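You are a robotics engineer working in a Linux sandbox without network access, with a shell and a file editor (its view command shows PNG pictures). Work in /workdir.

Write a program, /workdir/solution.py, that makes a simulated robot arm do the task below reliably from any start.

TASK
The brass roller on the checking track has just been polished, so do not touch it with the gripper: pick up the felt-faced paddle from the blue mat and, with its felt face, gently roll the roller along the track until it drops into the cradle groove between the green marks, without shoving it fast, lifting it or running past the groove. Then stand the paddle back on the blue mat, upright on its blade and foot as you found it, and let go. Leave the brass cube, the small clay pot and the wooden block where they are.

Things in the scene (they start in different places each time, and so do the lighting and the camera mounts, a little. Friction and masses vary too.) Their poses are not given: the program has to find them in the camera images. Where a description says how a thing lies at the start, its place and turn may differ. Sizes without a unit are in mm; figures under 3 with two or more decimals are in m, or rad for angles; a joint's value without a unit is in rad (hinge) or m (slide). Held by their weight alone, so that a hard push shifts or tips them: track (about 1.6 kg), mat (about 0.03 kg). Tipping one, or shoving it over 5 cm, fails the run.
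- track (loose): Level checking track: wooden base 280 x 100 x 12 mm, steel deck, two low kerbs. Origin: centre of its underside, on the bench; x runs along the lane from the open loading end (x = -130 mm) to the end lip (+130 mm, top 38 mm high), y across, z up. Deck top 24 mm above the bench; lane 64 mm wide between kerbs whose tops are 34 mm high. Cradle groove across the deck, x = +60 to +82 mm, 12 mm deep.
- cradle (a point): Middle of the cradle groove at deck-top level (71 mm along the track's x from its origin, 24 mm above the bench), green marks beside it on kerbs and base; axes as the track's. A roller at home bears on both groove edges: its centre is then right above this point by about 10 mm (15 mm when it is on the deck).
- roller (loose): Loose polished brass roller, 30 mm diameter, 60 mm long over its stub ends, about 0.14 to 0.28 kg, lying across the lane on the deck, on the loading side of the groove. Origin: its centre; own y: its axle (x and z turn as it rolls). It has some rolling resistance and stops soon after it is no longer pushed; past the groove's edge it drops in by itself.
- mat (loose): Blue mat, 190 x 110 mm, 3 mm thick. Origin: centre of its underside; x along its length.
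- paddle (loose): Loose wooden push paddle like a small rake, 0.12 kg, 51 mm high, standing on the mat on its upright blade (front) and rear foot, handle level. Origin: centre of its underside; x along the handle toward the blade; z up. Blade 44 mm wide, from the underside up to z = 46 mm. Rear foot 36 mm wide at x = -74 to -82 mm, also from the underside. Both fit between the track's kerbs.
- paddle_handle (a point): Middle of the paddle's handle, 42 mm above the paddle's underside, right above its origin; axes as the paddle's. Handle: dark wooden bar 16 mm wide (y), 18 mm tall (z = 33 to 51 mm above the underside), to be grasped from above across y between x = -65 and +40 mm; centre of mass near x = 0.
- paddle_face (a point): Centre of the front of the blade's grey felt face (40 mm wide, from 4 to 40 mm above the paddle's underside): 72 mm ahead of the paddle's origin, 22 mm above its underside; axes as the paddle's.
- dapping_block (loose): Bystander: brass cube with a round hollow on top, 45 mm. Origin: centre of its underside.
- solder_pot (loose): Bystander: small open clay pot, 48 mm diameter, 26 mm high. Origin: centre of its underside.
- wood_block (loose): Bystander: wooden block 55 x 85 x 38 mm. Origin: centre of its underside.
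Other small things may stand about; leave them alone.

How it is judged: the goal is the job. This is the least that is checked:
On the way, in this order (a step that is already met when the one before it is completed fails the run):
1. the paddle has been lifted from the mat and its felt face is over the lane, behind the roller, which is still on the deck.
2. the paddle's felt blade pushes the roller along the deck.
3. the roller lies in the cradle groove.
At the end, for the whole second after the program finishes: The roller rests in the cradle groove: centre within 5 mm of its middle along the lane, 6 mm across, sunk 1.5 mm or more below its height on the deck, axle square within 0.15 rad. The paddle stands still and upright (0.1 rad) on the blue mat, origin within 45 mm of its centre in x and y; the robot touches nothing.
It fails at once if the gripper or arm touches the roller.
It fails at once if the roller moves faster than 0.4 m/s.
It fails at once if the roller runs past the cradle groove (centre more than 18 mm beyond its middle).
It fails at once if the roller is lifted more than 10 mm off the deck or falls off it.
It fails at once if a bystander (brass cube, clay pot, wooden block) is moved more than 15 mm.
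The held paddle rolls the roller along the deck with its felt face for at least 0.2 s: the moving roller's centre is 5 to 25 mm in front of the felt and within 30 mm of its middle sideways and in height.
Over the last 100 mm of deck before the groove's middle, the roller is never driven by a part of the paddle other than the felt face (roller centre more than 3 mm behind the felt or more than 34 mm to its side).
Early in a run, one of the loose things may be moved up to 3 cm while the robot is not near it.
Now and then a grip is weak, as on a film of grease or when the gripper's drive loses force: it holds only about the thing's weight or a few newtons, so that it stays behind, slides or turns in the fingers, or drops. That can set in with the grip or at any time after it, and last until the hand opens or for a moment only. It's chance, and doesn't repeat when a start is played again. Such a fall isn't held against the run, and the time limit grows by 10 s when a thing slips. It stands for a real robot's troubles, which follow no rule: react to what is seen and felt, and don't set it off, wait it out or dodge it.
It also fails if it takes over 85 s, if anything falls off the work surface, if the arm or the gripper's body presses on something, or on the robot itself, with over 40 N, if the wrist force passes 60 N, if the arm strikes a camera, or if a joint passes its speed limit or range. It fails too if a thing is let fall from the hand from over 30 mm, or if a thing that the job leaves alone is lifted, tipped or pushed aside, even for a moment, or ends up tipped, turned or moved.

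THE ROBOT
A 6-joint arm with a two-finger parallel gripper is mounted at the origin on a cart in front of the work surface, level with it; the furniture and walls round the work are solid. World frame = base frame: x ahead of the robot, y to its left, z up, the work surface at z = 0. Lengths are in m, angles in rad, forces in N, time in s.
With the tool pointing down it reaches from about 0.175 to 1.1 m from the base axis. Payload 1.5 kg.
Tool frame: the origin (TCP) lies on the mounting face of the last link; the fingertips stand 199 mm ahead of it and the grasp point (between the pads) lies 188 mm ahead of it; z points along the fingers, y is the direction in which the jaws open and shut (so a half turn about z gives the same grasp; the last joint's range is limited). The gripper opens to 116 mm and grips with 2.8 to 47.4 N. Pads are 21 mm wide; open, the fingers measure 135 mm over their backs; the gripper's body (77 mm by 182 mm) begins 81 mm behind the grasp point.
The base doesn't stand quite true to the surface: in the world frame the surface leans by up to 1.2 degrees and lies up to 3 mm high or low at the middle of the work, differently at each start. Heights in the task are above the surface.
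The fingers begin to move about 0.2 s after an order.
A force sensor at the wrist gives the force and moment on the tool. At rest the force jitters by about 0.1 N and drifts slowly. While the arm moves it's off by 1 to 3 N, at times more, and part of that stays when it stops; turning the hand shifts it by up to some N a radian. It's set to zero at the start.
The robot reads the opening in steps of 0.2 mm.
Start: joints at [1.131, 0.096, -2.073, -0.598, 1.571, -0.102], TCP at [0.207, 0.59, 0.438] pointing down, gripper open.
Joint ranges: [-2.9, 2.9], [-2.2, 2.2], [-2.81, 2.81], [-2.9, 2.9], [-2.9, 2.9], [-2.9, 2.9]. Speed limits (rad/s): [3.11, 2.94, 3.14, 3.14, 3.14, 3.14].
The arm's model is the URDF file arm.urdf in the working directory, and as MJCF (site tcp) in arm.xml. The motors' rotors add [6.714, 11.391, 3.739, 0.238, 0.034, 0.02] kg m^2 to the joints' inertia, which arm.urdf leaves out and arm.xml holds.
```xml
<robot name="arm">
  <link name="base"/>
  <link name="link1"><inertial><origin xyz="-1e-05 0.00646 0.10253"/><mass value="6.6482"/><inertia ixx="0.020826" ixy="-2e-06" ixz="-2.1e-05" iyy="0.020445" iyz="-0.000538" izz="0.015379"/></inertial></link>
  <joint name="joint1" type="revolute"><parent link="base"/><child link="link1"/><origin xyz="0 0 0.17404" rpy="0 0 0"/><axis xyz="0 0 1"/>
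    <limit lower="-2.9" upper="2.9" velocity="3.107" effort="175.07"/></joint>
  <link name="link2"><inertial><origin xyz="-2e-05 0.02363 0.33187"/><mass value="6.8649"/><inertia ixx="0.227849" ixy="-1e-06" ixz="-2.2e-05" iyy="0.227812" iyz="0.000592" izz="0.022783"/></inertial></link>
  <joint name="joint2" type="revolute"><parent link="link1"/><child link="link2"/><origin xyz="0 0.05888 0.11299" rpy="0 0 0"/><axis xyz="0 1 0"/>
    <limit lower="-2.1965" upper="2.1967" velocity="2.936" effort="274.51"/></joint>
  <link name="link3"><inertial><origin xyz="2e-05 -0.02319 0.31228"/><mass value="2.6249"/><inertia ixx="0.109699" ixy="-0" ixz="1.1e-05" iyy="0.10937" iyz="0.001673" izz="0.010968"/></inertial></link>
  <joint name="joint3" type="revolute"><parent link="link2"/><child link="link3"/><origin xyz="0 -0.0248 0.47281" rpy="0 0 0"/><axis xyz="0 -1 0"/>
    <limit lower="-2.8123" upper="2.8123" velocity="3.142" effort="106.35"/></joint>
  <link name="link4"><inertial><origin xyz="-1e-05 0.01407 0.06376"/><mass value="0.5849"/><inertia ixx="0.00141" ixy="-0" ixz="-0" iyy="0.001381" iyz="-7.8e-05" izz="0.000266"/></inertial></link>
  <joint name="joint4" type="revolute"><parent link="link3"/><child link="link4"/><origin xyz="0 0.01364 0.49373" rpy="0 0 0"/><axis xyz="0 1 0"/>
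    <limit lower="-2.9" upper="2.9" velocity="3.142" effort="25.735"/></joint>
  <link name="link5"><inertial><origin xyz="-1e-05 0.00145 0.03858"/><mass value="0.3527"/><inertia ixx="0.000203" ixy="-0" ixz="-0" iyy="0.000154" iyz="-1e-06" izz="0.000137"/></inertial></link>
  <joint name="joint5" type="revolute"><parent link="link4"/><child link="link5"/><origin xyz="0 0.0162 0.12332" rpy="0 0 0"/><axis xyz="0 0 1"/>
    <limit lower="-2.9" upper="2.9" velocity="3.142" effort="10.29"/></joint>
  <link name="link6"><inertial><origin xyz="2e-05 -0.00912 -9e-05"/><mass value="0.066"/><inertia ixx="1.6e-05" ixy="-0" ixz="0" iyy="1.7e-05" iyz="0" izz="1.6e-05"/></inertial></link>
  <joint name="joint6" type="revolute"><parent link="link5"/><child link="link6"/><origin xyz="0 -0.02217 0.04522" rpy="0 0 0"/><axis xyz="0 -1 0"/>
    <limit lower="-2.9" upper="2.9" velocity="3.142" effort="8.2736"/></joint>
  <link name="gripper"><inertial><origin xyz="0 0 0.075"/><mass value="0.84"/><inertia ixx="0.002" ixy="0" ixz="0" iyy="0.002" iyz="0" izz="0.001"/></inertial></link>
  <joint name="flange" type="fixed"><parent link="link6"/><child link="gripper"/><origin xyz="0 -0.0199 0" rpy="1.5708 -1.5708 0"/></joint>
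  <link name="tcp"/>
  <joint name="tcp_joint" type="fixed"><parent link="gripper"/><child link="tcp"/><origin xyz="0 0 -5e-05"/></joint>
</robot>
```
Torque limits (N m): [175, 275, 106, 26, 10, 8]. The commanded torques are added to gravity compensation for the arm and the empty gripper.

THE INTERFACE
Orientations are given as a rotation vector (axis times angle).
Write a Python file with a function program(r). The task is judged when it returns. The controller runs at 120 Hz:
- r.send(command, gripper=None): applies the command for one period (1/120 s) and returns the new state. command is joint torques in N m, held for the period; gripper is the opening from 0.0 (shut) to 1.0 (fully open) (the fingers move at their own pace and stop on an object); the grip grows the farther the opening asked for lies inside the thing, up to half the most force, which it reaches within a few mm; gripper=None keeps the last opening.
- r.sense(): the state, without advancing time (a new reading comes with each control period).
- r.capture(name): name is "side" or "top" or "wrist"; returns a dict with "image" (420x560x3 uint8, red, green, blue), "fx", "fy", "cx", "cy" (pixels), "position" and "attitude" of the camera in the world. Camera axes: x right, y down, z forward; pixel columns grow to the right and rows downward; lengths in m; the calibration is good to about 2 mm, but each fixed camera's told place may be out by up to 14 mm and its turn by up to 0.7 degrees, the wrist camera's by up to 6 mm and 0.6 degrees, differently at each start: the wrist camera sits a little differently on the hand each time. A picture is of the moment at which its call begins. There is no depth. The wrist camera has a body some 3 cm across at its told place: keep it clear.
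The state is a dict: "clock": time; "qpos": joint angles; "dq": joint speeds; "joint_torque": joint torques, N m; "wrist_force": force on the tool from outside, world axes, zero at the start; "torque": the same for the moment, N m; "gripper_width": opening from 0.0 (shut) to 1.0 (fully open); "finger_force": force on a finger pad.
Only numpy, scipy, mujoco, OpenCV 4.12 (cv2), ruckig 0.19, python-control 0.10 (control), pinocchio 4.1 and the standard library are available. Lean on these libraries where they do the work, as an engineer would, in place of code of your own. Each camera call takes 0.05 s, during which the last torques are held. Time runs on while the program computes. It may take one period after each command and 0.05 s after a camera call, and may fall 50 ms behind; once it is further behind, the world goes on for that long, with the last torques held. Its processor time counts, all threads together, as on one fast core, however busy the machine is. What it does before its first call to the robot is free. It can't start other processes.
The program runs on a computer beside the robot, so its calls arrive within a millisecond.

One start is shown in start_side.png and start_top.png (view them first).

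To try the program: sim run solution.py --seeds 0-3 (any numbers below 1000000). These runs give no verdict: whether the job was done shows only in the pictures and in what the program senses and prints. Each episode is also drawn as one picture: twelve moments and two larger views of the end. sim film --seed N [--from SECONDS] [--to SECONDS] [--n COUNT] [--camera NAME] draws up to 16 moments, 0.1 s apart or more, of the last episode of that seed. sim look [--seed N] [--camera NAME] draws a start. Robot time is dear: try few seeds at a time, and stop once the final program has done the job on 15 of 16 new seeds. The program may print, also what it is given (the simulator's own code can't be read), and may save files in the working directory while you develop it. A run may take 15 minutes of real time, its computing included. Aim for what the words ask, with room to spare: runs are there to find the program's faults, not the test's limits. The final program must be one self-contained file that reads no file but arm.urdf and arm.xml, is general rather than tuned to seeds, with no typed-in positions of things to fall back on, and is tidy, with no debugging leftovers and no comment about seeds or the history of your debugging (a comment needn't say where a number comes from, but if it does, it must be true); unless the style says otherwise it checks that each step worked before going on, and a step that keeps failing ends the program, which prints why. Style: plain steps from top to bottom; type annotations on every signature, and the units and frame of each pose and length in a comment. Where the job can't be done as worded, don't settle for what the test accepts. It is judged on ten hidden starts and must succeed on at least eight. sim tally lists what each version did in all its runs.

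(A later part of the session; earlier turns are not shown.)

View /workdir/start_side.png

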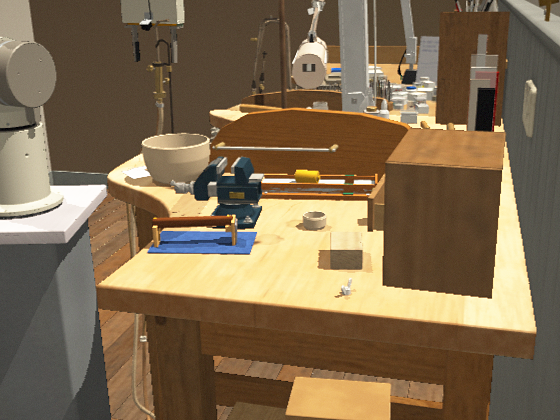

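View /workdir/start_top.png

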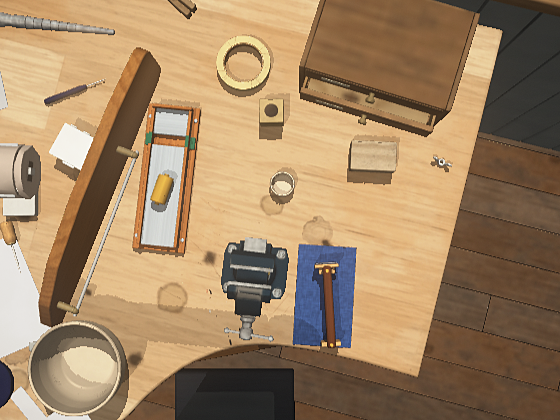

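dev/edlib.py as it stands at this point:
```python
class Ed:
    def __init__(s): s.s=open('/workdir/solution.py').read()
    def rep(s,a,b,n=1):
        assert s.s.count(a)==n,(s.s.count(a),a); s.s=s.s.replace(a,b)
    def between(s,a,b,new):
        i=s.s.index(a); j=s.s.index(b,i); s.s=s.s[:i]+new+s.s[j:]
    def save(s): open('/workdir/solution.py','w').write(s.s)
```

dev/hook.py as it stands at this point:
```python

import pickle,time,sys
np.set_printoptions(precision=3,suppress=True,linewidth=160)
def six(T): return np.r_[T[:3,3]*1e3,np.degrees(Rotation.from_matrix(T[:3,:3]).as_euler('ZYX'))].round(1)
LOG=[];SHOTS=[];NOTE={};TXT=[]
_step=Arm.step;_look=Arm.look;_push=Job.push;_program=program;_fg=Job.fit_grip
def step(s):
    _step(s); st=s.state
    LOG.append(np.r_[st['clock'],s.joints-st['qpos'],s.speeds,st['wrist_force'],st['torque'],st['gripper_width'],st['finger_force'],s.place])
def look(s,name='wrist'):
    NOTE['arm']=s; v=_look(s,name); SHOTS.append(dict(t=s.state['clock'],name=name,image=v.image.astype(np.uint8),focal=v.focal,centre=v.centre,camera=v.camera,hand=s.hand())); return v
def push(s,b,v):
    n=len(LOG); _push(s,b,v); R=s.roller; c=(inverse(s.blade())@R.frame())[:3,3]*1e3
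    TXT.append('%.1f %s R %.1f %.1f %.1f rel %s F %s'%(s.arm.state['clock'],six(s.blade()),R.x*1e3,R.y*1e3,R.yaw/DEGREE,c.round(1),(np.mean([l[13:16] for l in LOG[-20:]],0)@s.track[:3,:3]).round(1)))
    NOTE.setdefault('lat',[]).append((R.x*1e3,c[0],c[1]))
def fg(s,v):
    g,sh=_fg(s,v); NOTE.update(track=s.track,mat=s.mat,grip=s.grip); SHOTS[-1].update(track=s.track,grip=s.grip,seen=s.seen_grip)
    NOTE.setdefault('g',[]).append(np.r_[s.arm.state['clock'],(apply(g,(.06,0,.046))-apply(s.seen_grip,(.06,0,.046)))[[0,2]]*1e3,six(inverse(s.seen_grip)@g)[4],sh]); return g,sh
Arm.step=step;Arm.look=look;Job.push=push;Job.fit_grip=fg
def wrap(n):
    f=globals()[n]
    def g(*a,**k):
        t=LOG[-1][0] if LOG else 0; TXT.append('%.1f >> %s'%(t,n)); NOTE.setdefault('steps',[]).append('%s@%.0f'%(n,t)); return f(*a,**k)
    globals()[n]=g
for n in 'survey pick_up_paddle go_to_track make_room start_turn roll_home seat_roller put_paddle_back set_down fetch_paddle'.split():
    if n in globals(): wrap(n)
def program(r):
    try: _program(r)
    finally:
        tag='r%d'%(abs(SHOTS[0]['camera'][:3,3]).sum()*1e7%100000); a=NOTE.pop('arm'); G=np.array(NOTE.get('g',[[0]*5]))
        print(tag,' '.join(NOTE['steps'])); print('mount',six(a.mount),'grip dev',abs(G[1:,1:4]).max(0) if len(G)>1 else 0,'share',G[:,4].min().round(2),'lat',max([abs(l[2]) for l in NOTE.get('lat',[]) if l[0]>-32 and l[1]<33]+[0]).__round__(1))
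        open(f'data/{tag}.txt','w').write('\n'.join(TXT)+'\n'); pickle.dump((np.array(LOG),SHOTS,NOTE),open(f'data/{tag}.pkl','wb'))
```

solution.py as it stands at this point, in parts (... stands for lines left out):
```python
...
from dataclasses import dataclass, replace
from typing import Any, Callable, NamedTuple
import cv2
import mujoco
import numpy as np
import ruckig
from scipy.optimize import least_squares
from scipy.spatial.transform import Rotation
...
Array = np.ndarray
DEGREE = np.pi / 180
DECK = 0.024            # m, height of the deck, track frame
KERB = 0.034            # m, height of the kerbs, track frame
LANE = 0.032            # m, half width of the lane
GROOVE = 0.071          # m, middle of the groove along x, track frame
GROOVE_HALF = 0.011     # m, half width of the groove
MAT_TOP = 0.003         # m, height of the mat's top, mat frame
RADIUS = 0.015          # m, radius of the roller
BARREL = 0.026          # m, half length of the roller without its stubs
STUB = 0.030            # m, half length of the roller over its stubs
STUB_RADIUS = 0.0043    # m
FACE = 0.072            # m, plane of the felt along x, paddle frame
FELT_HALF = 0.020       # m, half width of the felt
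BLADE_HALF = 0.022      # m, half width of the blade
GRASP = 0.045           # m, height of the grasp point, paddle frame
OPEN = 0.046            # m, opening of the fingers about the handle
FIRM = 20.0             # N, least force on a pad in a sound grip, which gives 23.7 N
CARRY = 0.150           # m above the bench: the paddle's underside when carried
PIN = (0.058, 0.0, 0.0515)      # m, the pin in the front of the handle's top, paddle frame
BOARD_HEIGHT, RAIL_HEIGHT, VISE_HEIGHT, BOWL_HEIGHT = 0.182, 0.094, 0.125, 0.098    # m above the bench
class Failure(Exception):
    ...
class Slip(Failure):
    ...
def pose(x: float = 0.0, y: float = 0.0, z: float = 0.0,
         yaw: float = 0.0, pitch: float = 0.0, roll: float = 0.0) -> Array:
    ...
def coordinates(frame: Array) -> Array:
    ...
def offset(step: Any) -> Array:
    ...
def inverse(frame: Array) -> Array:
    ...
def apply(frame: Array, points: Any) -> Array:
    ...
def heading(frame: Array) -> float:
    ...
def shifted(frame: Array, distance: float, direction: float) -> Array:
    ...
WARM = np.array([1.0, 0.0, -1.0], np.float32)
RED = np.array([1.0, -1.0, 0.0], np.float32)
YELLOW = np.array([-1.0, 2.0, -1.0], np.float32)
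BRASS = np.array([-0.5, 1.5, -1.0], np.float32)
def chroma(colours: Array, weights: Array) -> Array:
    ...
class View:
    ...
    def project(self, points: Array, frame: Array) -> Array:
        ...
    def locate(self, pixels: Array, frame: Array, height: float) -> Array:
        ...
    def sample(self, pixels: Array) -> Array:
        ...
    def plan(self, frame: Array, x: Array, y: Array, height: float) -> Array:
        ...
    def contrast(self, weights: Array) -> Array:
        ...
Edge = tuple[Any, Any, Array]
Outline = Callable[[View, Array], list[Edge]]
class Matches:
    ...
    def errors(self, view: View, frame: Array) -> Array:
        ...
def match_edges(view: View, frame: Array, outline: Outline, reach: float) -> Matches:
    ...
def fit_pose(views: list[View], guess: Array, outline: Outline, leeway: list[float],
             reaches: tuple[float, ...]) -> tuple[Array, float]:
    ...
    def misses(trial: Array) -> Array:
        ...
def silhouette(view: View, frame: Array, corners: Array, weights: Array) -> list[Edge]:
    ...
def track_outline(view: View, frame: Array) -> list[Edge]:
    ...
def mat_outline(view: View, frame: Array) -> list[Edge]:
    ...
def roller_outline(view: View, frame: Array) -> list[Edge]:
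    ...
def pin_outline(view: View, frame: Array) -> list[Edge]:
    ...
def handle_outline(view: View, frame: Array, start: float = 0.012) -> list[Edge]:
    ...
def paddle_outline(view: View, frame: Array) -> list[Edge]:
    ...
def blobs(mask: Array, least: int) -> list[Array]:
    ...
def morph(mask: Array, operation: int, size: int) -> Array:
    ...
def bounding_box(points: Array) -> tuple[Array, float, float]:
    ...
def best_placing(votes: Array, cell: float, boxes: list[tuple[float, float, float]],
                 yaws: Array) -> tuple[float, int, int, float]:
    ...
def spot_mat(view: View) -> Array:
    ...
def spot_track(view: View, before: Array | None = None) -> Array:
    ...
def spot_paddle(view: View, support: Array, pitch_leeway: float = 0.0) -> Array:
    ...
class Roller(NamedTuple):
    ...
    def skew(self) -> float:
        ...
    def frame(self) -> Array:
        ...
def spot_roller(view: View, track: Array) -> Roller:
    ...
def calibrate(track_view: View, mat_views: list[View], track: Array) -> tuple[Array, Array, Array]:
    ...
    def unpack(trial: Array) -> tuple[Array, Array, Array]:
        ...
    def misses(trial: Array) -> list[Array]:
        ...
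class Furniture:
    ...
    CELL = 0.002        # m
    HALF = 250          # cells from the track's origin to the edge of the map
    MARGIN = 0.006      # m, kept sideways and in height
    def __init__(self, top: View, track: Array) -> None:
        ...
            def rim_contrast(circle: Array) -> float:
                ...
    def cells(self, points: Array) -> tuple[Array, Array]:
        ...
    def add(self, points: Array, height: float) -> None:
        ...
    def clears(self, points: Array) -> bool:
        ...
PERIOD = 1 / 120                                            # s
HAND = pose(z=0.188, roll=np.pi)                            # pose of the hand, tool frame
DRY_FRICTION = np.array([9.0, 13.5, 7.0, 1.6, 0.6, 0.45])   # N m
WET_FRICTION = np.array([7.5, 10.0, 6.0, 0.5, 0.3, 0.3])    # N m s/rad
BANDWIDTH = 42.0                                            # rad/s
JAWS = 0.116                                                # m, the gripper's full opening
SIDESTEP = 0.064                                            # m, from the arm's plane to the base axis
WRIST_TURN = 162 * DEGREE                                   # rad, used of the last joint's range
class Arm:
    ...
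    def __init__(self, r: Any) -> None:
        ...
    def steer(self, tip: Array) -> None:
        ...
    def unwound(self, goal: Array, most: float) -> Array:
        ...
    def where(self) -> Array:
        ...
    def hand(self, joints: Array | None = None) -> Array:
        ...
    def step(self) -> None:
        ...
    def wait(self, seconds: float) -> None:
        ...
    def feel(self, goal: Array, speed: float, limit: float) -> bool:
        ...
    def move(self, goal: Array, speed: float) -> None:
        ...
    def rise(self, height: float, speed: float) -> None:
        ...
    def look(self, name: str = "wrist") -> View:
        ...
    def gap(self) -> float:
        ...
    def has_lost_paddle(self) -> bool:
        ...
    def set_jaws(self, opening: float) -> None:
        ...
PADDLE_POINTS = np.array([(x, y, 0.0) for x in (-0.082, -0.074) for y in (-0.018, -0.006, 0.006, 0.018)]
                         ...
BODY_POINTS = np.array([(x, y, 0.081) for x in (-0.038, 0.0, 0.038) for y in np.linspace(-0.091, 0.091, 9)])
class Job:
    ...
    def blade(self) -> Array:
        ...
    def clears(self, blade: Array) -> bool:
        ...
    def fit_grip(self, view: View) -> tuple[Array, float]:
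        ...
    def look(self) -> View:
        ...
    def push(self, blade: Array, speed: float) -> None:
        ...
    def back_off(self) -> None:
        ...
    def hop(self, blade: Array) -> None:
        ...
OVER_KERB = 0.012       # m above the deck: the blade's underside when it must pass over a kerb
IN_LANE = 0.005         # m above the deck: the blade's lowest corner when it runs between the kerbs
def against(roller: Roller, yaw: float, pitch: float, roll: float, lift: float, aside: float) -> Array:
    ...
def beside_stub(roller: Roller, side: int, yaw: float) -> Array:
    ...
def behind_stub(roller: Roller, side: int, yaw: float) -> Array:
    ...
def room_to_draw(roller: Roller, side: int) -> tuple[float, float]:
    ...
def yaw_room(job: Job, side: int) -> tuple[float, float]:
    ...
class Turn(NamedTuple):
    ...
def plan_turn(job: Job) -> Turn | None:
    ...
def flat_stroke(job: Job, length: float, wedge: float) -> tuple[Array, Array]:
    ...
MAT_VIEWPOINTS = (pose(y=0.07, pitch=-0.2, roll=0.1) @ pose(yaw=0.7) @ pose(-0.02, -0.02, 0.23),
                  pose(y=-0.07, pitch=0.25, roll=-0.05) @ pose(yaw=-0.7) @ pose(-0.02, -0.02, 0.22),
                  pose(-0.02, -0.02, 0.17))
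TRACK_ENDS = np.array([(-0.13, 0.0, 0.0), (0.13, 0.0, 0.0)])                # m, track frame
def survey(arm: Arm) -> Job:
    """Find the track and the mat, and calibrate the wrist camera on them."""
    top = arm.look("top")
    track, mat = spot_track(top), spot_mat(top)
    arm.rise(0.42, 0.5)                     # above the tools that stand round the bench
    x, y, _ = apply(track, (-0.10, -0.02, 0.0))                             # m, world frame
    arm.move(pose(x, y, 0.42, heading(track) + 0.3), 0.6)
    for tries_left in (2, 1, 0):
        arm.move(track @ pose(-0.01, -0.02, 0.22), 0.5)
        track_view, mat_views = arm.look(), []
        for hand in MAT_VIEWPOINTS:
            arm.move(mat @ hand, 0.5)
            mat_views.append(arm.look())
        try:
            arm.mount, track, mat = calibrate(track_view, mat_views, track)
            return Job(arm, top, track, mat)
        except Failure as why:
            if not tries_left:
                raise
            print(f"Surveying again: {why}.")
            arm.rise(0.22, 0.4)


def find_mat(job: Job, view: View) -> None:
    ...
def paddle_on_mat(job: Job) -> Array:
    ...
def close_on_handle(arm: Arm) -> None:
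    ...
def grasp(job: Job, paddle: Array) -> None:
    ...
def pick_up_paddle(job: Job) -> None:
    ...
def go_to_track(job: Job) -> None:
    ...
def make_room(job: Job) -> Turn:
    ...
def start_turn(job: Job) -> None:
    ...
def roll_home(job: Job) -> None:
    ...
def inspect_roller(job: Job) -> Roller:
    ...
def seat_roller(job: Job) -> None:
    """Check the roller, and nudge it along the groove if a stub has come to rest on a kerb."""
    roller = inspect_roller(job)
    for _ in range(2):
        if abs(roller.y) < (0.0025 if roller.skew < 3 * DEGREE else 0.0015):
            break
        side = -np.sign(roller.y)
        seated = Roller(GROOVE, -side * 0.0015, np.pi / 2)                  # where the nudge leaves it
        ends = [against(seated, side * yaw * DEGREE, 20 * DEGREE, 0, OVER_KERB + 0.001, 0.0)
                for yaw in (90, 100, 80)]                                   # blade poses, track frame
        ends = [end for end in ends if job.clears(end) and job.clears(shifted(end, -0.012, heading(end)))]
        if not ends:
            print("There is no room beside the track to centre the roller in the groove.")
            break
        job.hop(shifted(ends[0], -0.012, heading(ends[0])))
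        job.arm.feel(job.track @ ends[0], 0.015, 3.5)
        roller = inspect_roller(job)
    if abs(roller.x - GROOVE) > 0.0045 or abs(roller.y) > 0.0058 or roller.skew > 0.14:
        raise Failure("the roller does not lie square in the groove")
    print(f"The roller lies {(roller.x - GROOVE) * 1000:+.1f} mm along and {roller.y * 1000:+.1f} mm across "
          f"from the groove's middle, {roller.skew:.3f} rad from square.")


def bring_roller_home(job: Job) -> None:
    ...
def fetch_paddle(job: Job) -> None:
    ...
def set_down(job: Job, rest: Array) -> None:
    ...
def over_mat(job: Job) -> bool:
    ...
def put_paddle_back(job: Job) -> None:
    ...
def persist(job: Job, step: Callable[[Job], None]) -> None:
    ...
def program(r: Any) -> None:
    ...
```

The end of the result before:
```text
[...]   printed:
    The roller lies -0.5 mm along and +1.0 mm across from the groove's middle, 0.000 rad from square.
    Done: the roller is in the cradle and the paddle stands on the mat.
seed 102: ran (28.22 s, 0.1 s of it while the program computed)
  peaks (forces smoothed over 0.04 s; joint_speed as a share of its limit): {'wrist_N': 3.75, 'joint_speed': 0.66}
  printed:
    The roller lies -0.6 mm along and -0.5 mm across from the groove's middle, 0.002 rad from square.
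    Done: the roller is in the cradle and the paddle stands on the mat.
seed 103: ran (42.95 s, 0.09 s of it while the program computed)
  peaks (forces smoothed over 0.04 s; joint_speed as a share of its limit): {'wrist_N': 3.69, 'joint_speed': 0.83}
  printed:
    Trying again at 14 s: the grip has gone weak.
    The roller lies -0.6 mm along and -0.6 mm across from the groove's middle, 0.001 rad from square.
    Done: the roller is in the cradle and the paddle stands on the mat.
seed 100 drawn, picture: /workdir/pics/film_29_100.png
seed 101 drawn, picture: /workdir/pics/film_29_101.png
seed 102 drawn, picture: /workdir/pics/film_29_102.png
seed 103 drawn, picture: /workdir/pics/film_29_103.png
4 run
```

```bash
cd /workdir && cat > dev/ends.py <<'E'
import sys,cv2,glob,os,numpy as np
ims=[]
for s in sys.argv[1:]:
    f=max(glob.glob(f'pics/film_*_{s}.png'),key=os.path.getmtime); im=cv2.imread(f)[675:]; im=np.hstack([im[:,120:480],im[:,620:1150]]); cv2.putText(im,s,(5,60),0,1,(0,0,255),2); ims.append(im)
ims+=[ims[0]*0]*(len(ims)%2); cv2.imwrite('m.png',np.vstack([np.hstack(ims[k:k+2]) for k in range(0,len(ims),2)]))
E
sim run solution.py --seeds 104-107; python dev/ends.py 100 101 102 103 104 105 106 107
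```

View /workdir/m.png

```text
seed 104: ran (50.35 s, 0.09 s of it while the program computed)
  peaks (forces smoothed over 0.04 s; joint_speed as a share of its limit): {'wrist_N': 4.75, 'joint_speed': 0.82}
  printed:
    The roller lies -1.1 mm along and -0.3 mm across from the groove's middle, 0.001 rad from square.
    Done: the roller is in the cradle and the paddle stands on the mat.
seed 105: ran (49.92 s, 0.1 s of it while the program computed)
  peaks (forces smoothed over 0.04 s; joint_speed as a share of its limit): {'wrist_N': 4.02, 'joint_speed': 0.81}
  printed:
    The roller lies -2.1 mm along and -2.4 mm across from the groove's middle, 0.045 rad from square.
    Done: the roller is in the cradle and the paddle stands on the mat.
seed 106: ran (29.91 s, 0.11 s of it while the program computed)
  peaks (forces smoothed over 0.04 s; joint_speed as a share of its limit): {'wrist_N': 4.27, 'joint_speed': 0.64}
  printed:
    The roller lies -0.4 mm along and -0.9 mm across from the groove's middle, 0.000 rad from square.
    Done: the roller is in the cradle and the paddle stands on the mat.
seed 107: ran (51.53 s, 0.11 s of it while the program computed)
  peaks (forces smoothed over 0.04 s; joint_speed as a share of its limit): {'wrist_N': 3.64, 'joint_speed': 0.69}
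  printed:
    The roller lies -0.6 mm along and -0.1 mm across from the groove's middle, 0.001 rad from square.
    Done: the roller is in the cradle and the paddle stands on the mat.
seed 104 drawn, picture: /workdir/pics/film_33_104.png
seed 105 drawn, picture: /workdir/pics/film_33_105.png
seed 106 drawn, picture: /workdir/pics/film_33_106.png
seed 107 drawn, picture: /workdir/pics/film_33_107.png
4 run
```

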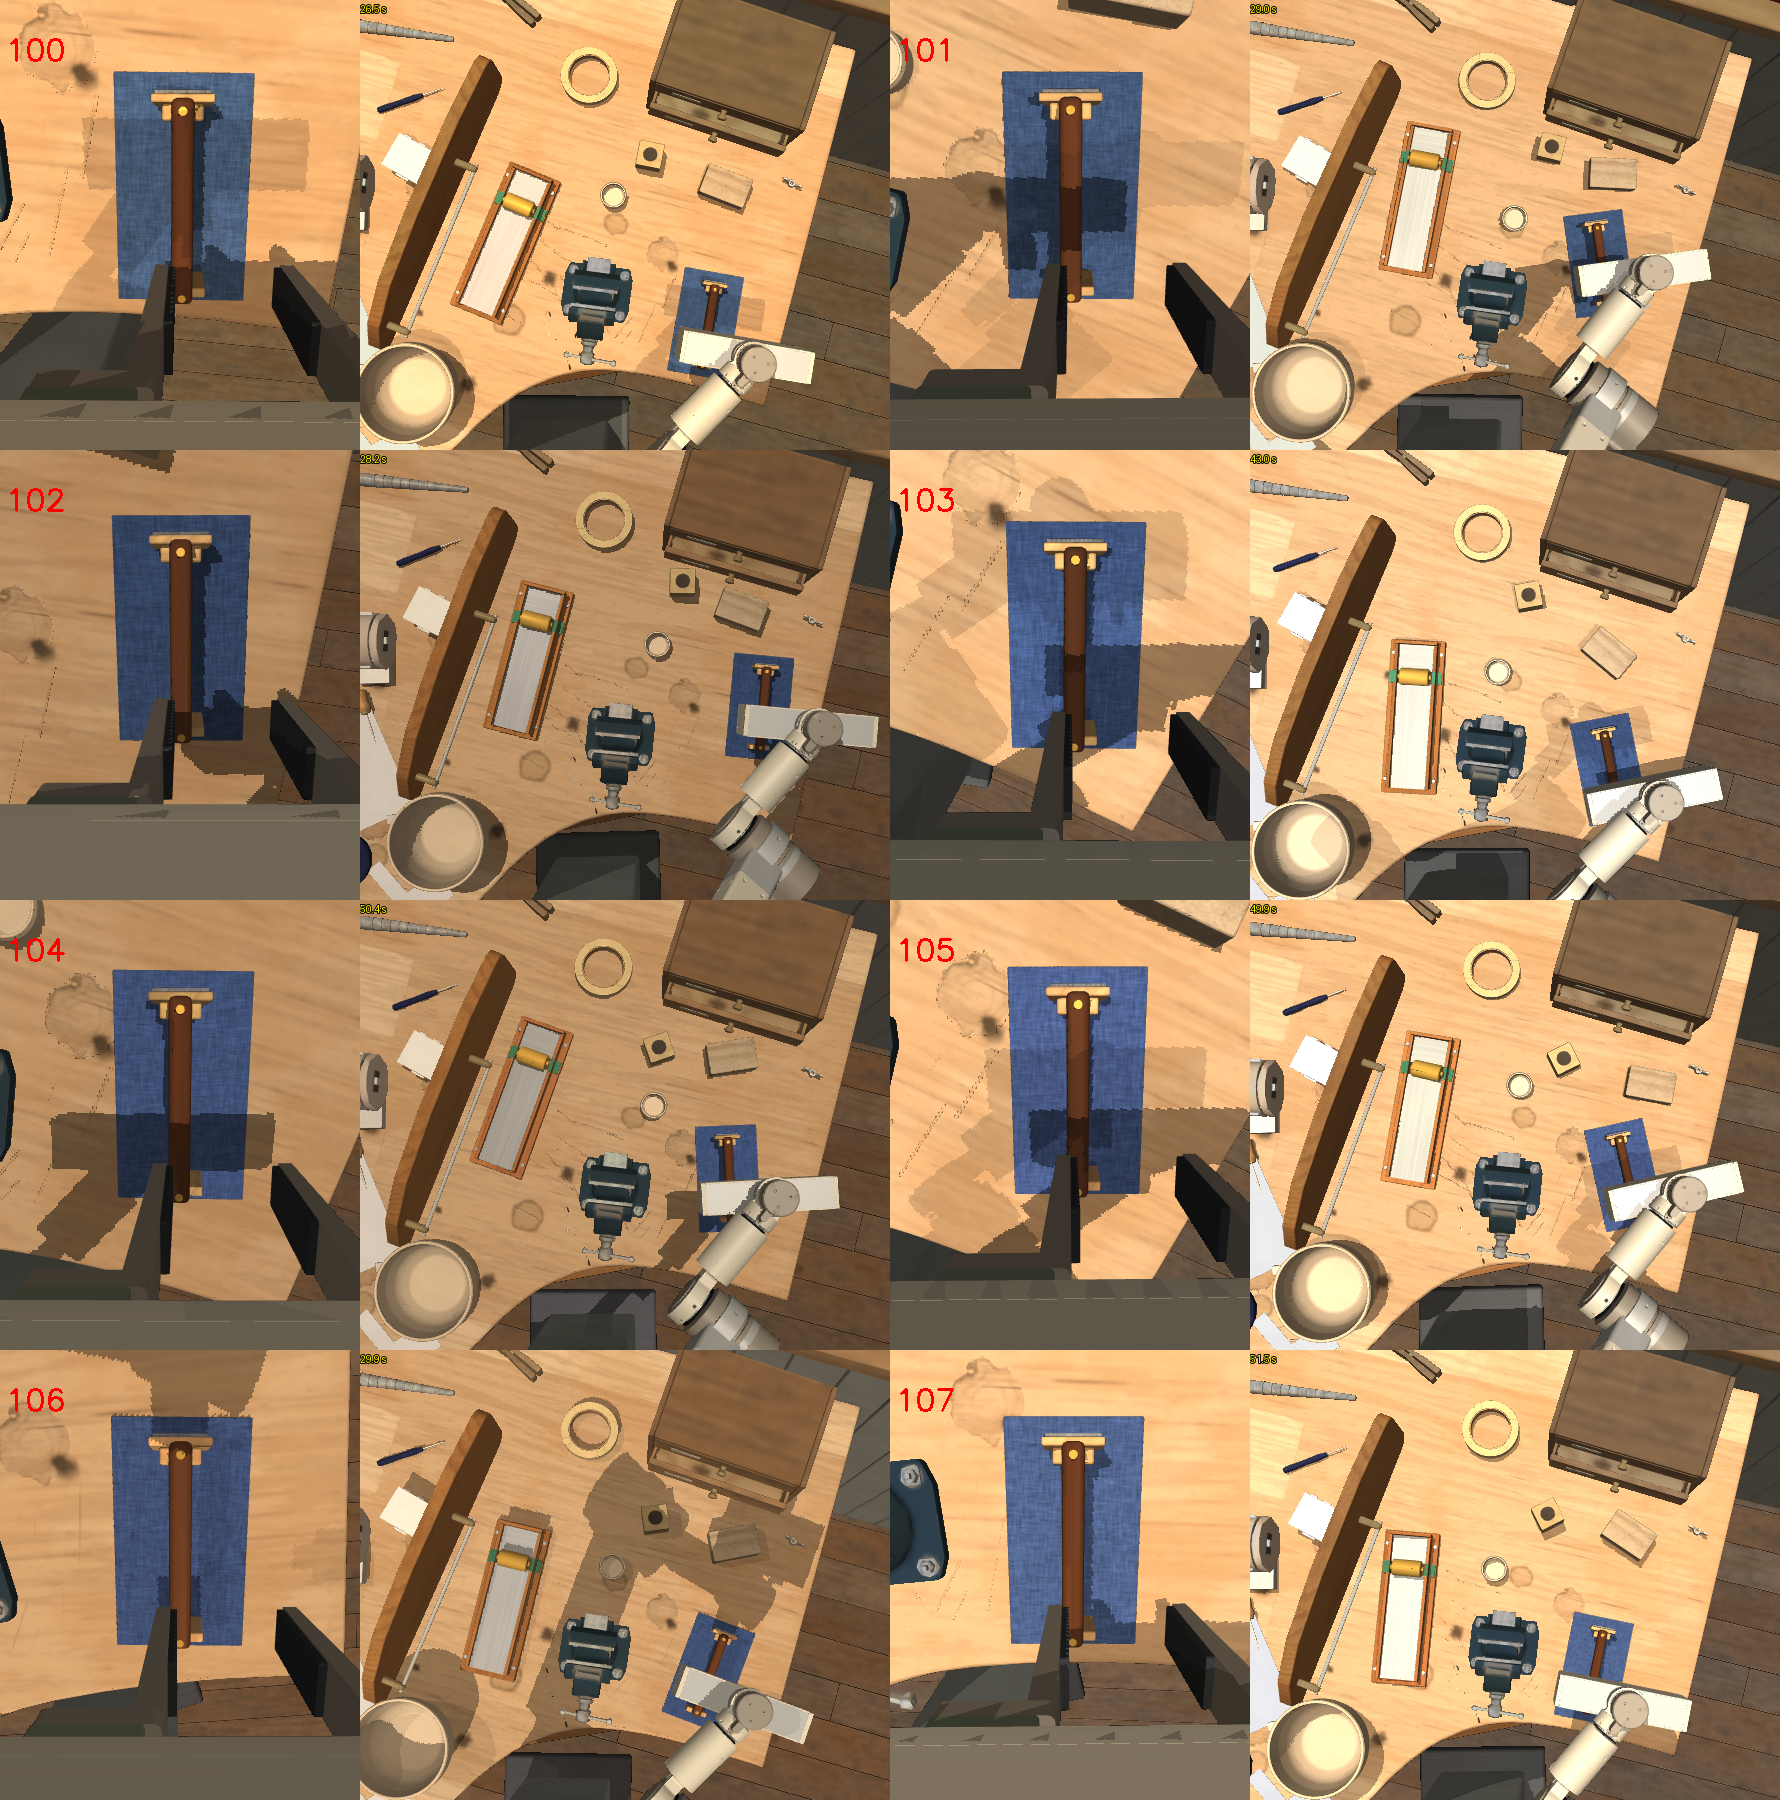

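```bash
cd /workdir && python - <<'E'
import sys; sys.path.insert(0,'dev')
from edlib import Ed
e=Ed()
e.rep("        if abs(roller.y) < (0.0025 if roller.skew < 3 * DEGREE else 0.0015):\n","        if abs(roller.y) < (0.0022 if roller.skew < DEGREE else 0.0012):    # m; both edges square it\n")
e.save()
E
sim run solution.py --seeds 108-111; sim run solution.py --seeds 112-115; python dev/ends.py 108 109 110 111 112 113 114 115
```

View /workdir/m.png

```text
seed 108: ran (31.19 s, 0.11 s of it while the program computed)
  peaks (forces smoothed over 0.04 s; joint_speed as a share of its limit): {'wrist_N': 4.48, 'joint_speed': 0.72}
  printed:
    The roller lies -0.5 mm along and -0.3 mm across from the groove's middle, 0.000 rad from square.
    Done: the roller is in the cradle and the paddle stands on the mat.
seed 109: ran (20.44 s, 0.28 s of it while the program computed)
  peaks (forces smoothed over 0.04 s; joint_speed as a share of its limit): {'wrist_N': 1.54, 'joint_speed': 0.78}
  printed:
    Surveying again: the pictures of the mat disagree.
    Surveying again: the pictures of the mat disagree.
    Gave up: the pictures of the mat disagree.
seed 110: ran (29.0 s, 0.08 s of it while the program computed)
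  peaks (forces smoothed over 0.04 s; joint_speed as a share of its limit): {'wrist_N': 3.53, 'joint_speed': 0.75}
  printed:
    The roller lies -1.4 mm along and +0.4 mm across from the groove's middle, 0.000 rad from square.
    Done: the roller is in the cradle and the paddle stands on the mat.
seed 111: ran (30.72 s, 0.07 s of it while the program computed)
  peaks (forces smoothed over 0.04 s; joint_speed as a share of its limit): {'wrist_N': 2.64, 'joint_speed': 0.76}
  printed:
    The roller lies -0.2 mm along and -1.3 mm across from the groove's middle, 0.002 rad from square.
    Done: the roller is in the cradle and the paddle stands on the mat.
seed 108 drawn, picture: /workdir/pics/film_37_108.png
seed 109 drawn, picture: /workdir/pics/film_37_109.png
seed 110 drawn, picture: /workdir/pics/film_37_110.png
seed 111 drawn, picture: /workdir/pics/film_37_111.png
4 run
seed 112: ran (30.06 s, 0.12 s of it while the program computed)
  peaks (forces smoothed over 0.04 s; joint_speed as a share of its limit): {'wrist_N': 2.41, 'joint_speed': 0.81}
  printed:
    The roller lies -0.9 mm along and -0.5 mm across from the groove's middle, 0.003 rad from square.
    Done: the roller is in the cradle and the paddle stands on the mat.
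seed 113: ran (58.61 s, 0.1 s of it while the program computed)
  peaks (forces smoothed over 0.04 s; joint_speed as a share of its limit): {'wrist_N': 3.31, 'joint_speed': 0.89}
  printed:
    The roller lies -2.1 mm along and -1.6 mm across from the groove's middle, 0.041 rad from square.
    Done: the roller is in the cradle and the paddle stands on the mat.
seed 114: ran (48.1 s, 0.29 s of it while the program computed)
  peaks (forces smoothed over 0.04 s; joint_speed as a share of its limit): {'wrist_N': 4.42, 'joint_speed': 0.65}
  printed:
    Surveying again: the pictures of the mat disagree.
    Trying again at 25 s: the paddle has shifted in the fingers.
    The roller lies +3.4 mm along and -0.6 mm across from the groove's middle, 0.002 rad from square.
    Done: the roller is in the cradle and the paddle stands on the mat.
seed 115: ran (30.17 s, 0.12 s of it while the program computed)
  peaks (forces smoothed over 0.04 s; joint_speed as a share of its limit): {'wrist_N': 2.83, 'joint_speed': 0.63}
  printed:
    The roller lies -1.3 mm along and -1.0 mm across from the groove's middle, 0.004 rad from square.
    Done: the roller is in the cradle and the paddle stands on the mat.
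seed 112 drawn, picture: /workdir/pics/film_41_112.png
seed 113 drawn, picture: /workdir/pics/film_41_113.png
seed 114 drawn, picture: /workdir/pics/film_41_114.png
seed 115 drawn, picture: /workdir/pics/film_41_115.png
4 run
```

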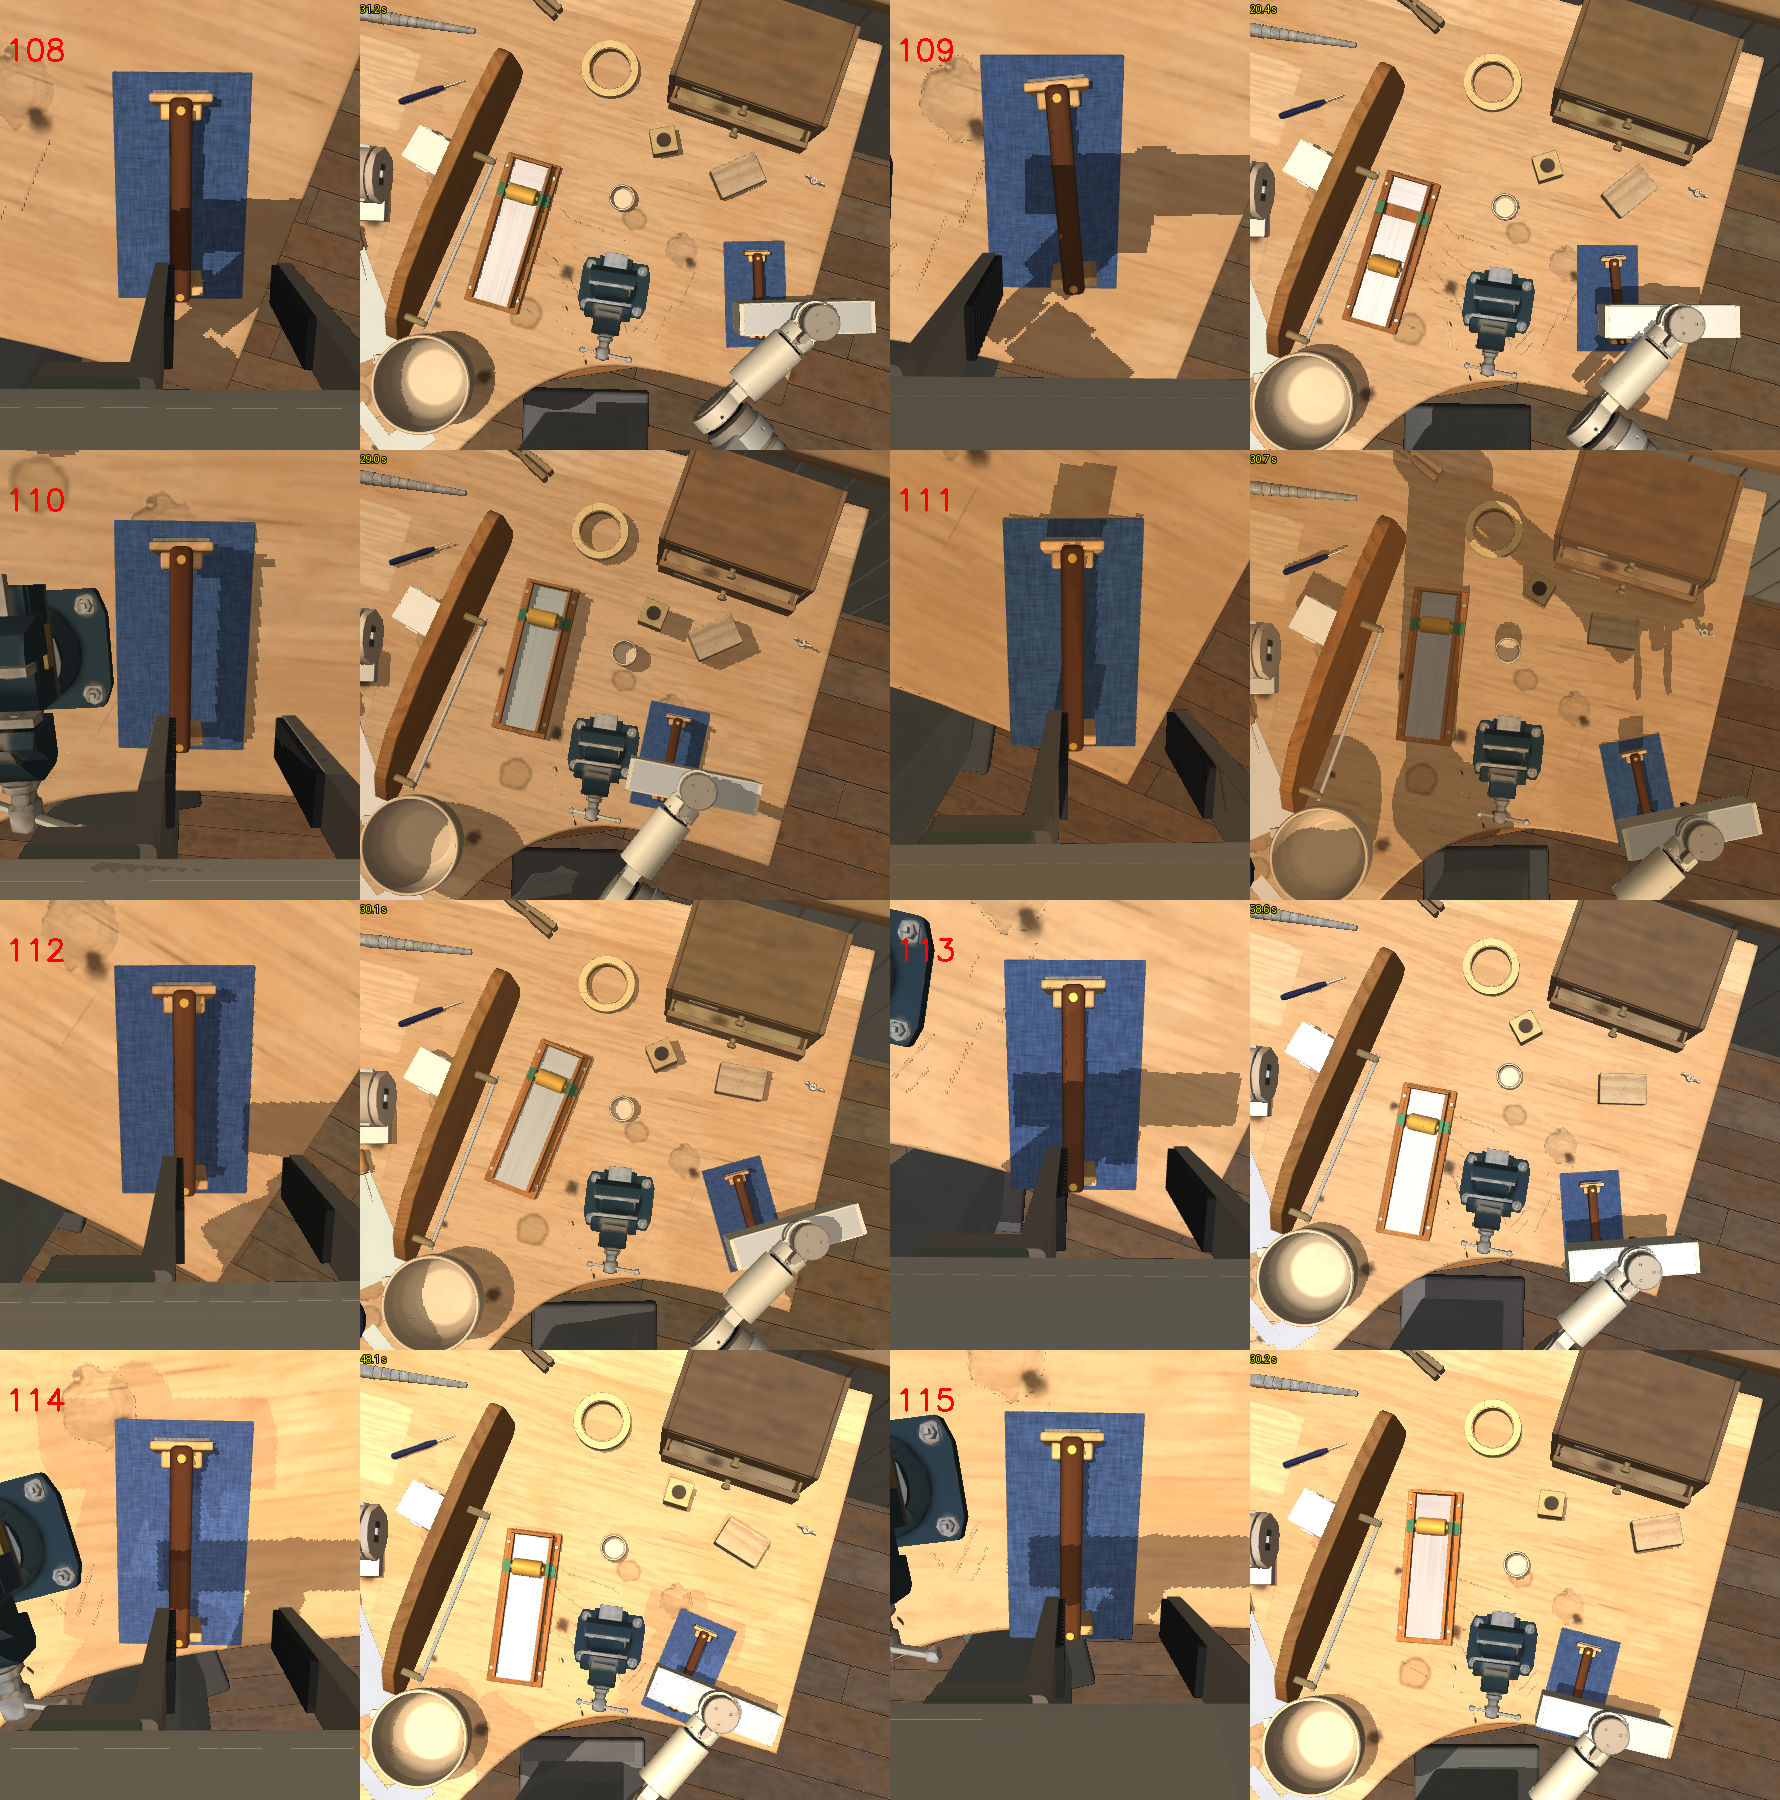

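```bash
cd /workdir && cat > dev/surv.py <<'E'

def program(r):
    a=Arm(r)
    try: survey(a)
    except Failure as e: print(e)
    tag='s%d'%(abs(SHOTS[0]['camera'][:3,3]).sum()*1e7%100000); print(tag,six(a.mount)); pickle.dump((np.array(LOG),SHOTS,{}),open(f'data/{tag}.pkl','wb'))
E
cat solution.py dev/hook.py dev/surv.py | sed 's/for tries_left in (2, 1, 0):/for tries_left in (0,):/' > dev/dbgs.py; sim run dev/dbgs.py --seeds 109,114 | grep -v peaks; sed -n '/^def calibrate/,/^class Furniture/p' solution.py
```

```text
seed 109: ran (8.76 s, 0.14 s of it while the program computed)
  printed:
    the pictures of the mat disagree
    s21467 [0. 0. 0. 0. 0. 0.]
seed 114: ran (8.62 s, 0.15 s of it while the program computed)
  printed:
    the pictures of the mat disagree
    s55925 [0. 0. 0. 0. 0. 0.]
seed 109 drawn, picture: /workdir/pics/film_43_109.png
seed 114 drawn, picture: /workdir/pics/film_43_114.png
2 run
def calibrate(track_view: View, mat_views: list[View], track: Array) -> tuple[Array, Array, Array]:
    """Fit the wrist camera's mount and the lie of the bench to pictures of the track and the mat.

    track is the track's rough pose in the world frame.
    Returns the camera's true pose in its told frame, and the track's and mat's in the world frame.
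    """
    track, mat = spot_track(track_view, track), spot_mat(mat_views[-1])
    sightings = [(track_view, track, track_outline)] + [(view, mat, mat_outline) for view in mat_views]
    matches = []
    for view, frame, outline in sightings:
        seen, share = fit_pose([view], frame, outline, [0.01, 0.01, 0.005, 0.01, 0.02, 0.03], (20, 8, 3))
        if share < 0.4:
            raise Failure("the track or the mat does not fit its picture")
        matches.append(match_edges(view, seen, outline, 3))
    middle = pose(*(track[:3, 3] + mat[:3, 3]) / 2)                         # world frame
    leeway = np.array([0.003] * 3 + [0.005] * 3     # the mount (m, rad)
                      + [0.005, 0.02, 0.02]         # height (m) and lean (rad) of the bench
                      + [0.01, 0.01, 0.03] * 2      # track and mat on the bench (m, m, rad)
                      + [1.0, 0.3])                 # pixels by which shading shifts the deck's edges

    def unpack(trial: Array) -> tuple[Array, Array, Array]:
        steps = trial * leeway
        bench = middle @ offset([0, 0, *steps[6:9], 0]) @ inverse(middle)
        return (offset(steps[:6]), bench @ track @ offset([*steps[9:11], 0, 0, 0, steps[11]]),
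                bench @ mat @ offset([*steps[12:14], 0, 0, 0, steps[14]]))

    def misses(trial: Array) -> list[Array]:
        mount, *frames = unpack(trial)
        errors = [found.errors(replace(view, camera=view.camera @ mount), frames[min(index, 1)])
                  for index, ((view, _, _), found) in enumerate(zip(sightings, matches))]
        errors[0] -= np.where(np.abs(matches[0].points[:, 1]) > 0.03, *(trial * leeway)[15:])
        return errors

    best = np.zeros(len(leeway))
    for loss in ("soft_l1", "cauchy"):
        best = least_squares(lambda trial: np.concatenate(misses(trial) + [0.5 * trial]), best,
                             loss=loss, f_scale=0.5, max_nfev=12).x
    if max(np.quantile(np.abs(miss), 0.7) for miss in misses(best)) > 0.8 or np.abs(best[:6]).max() > 4:
        raise Failure("the pictures of the mat disagree")
    return unpack(best)


class Furniture:
```

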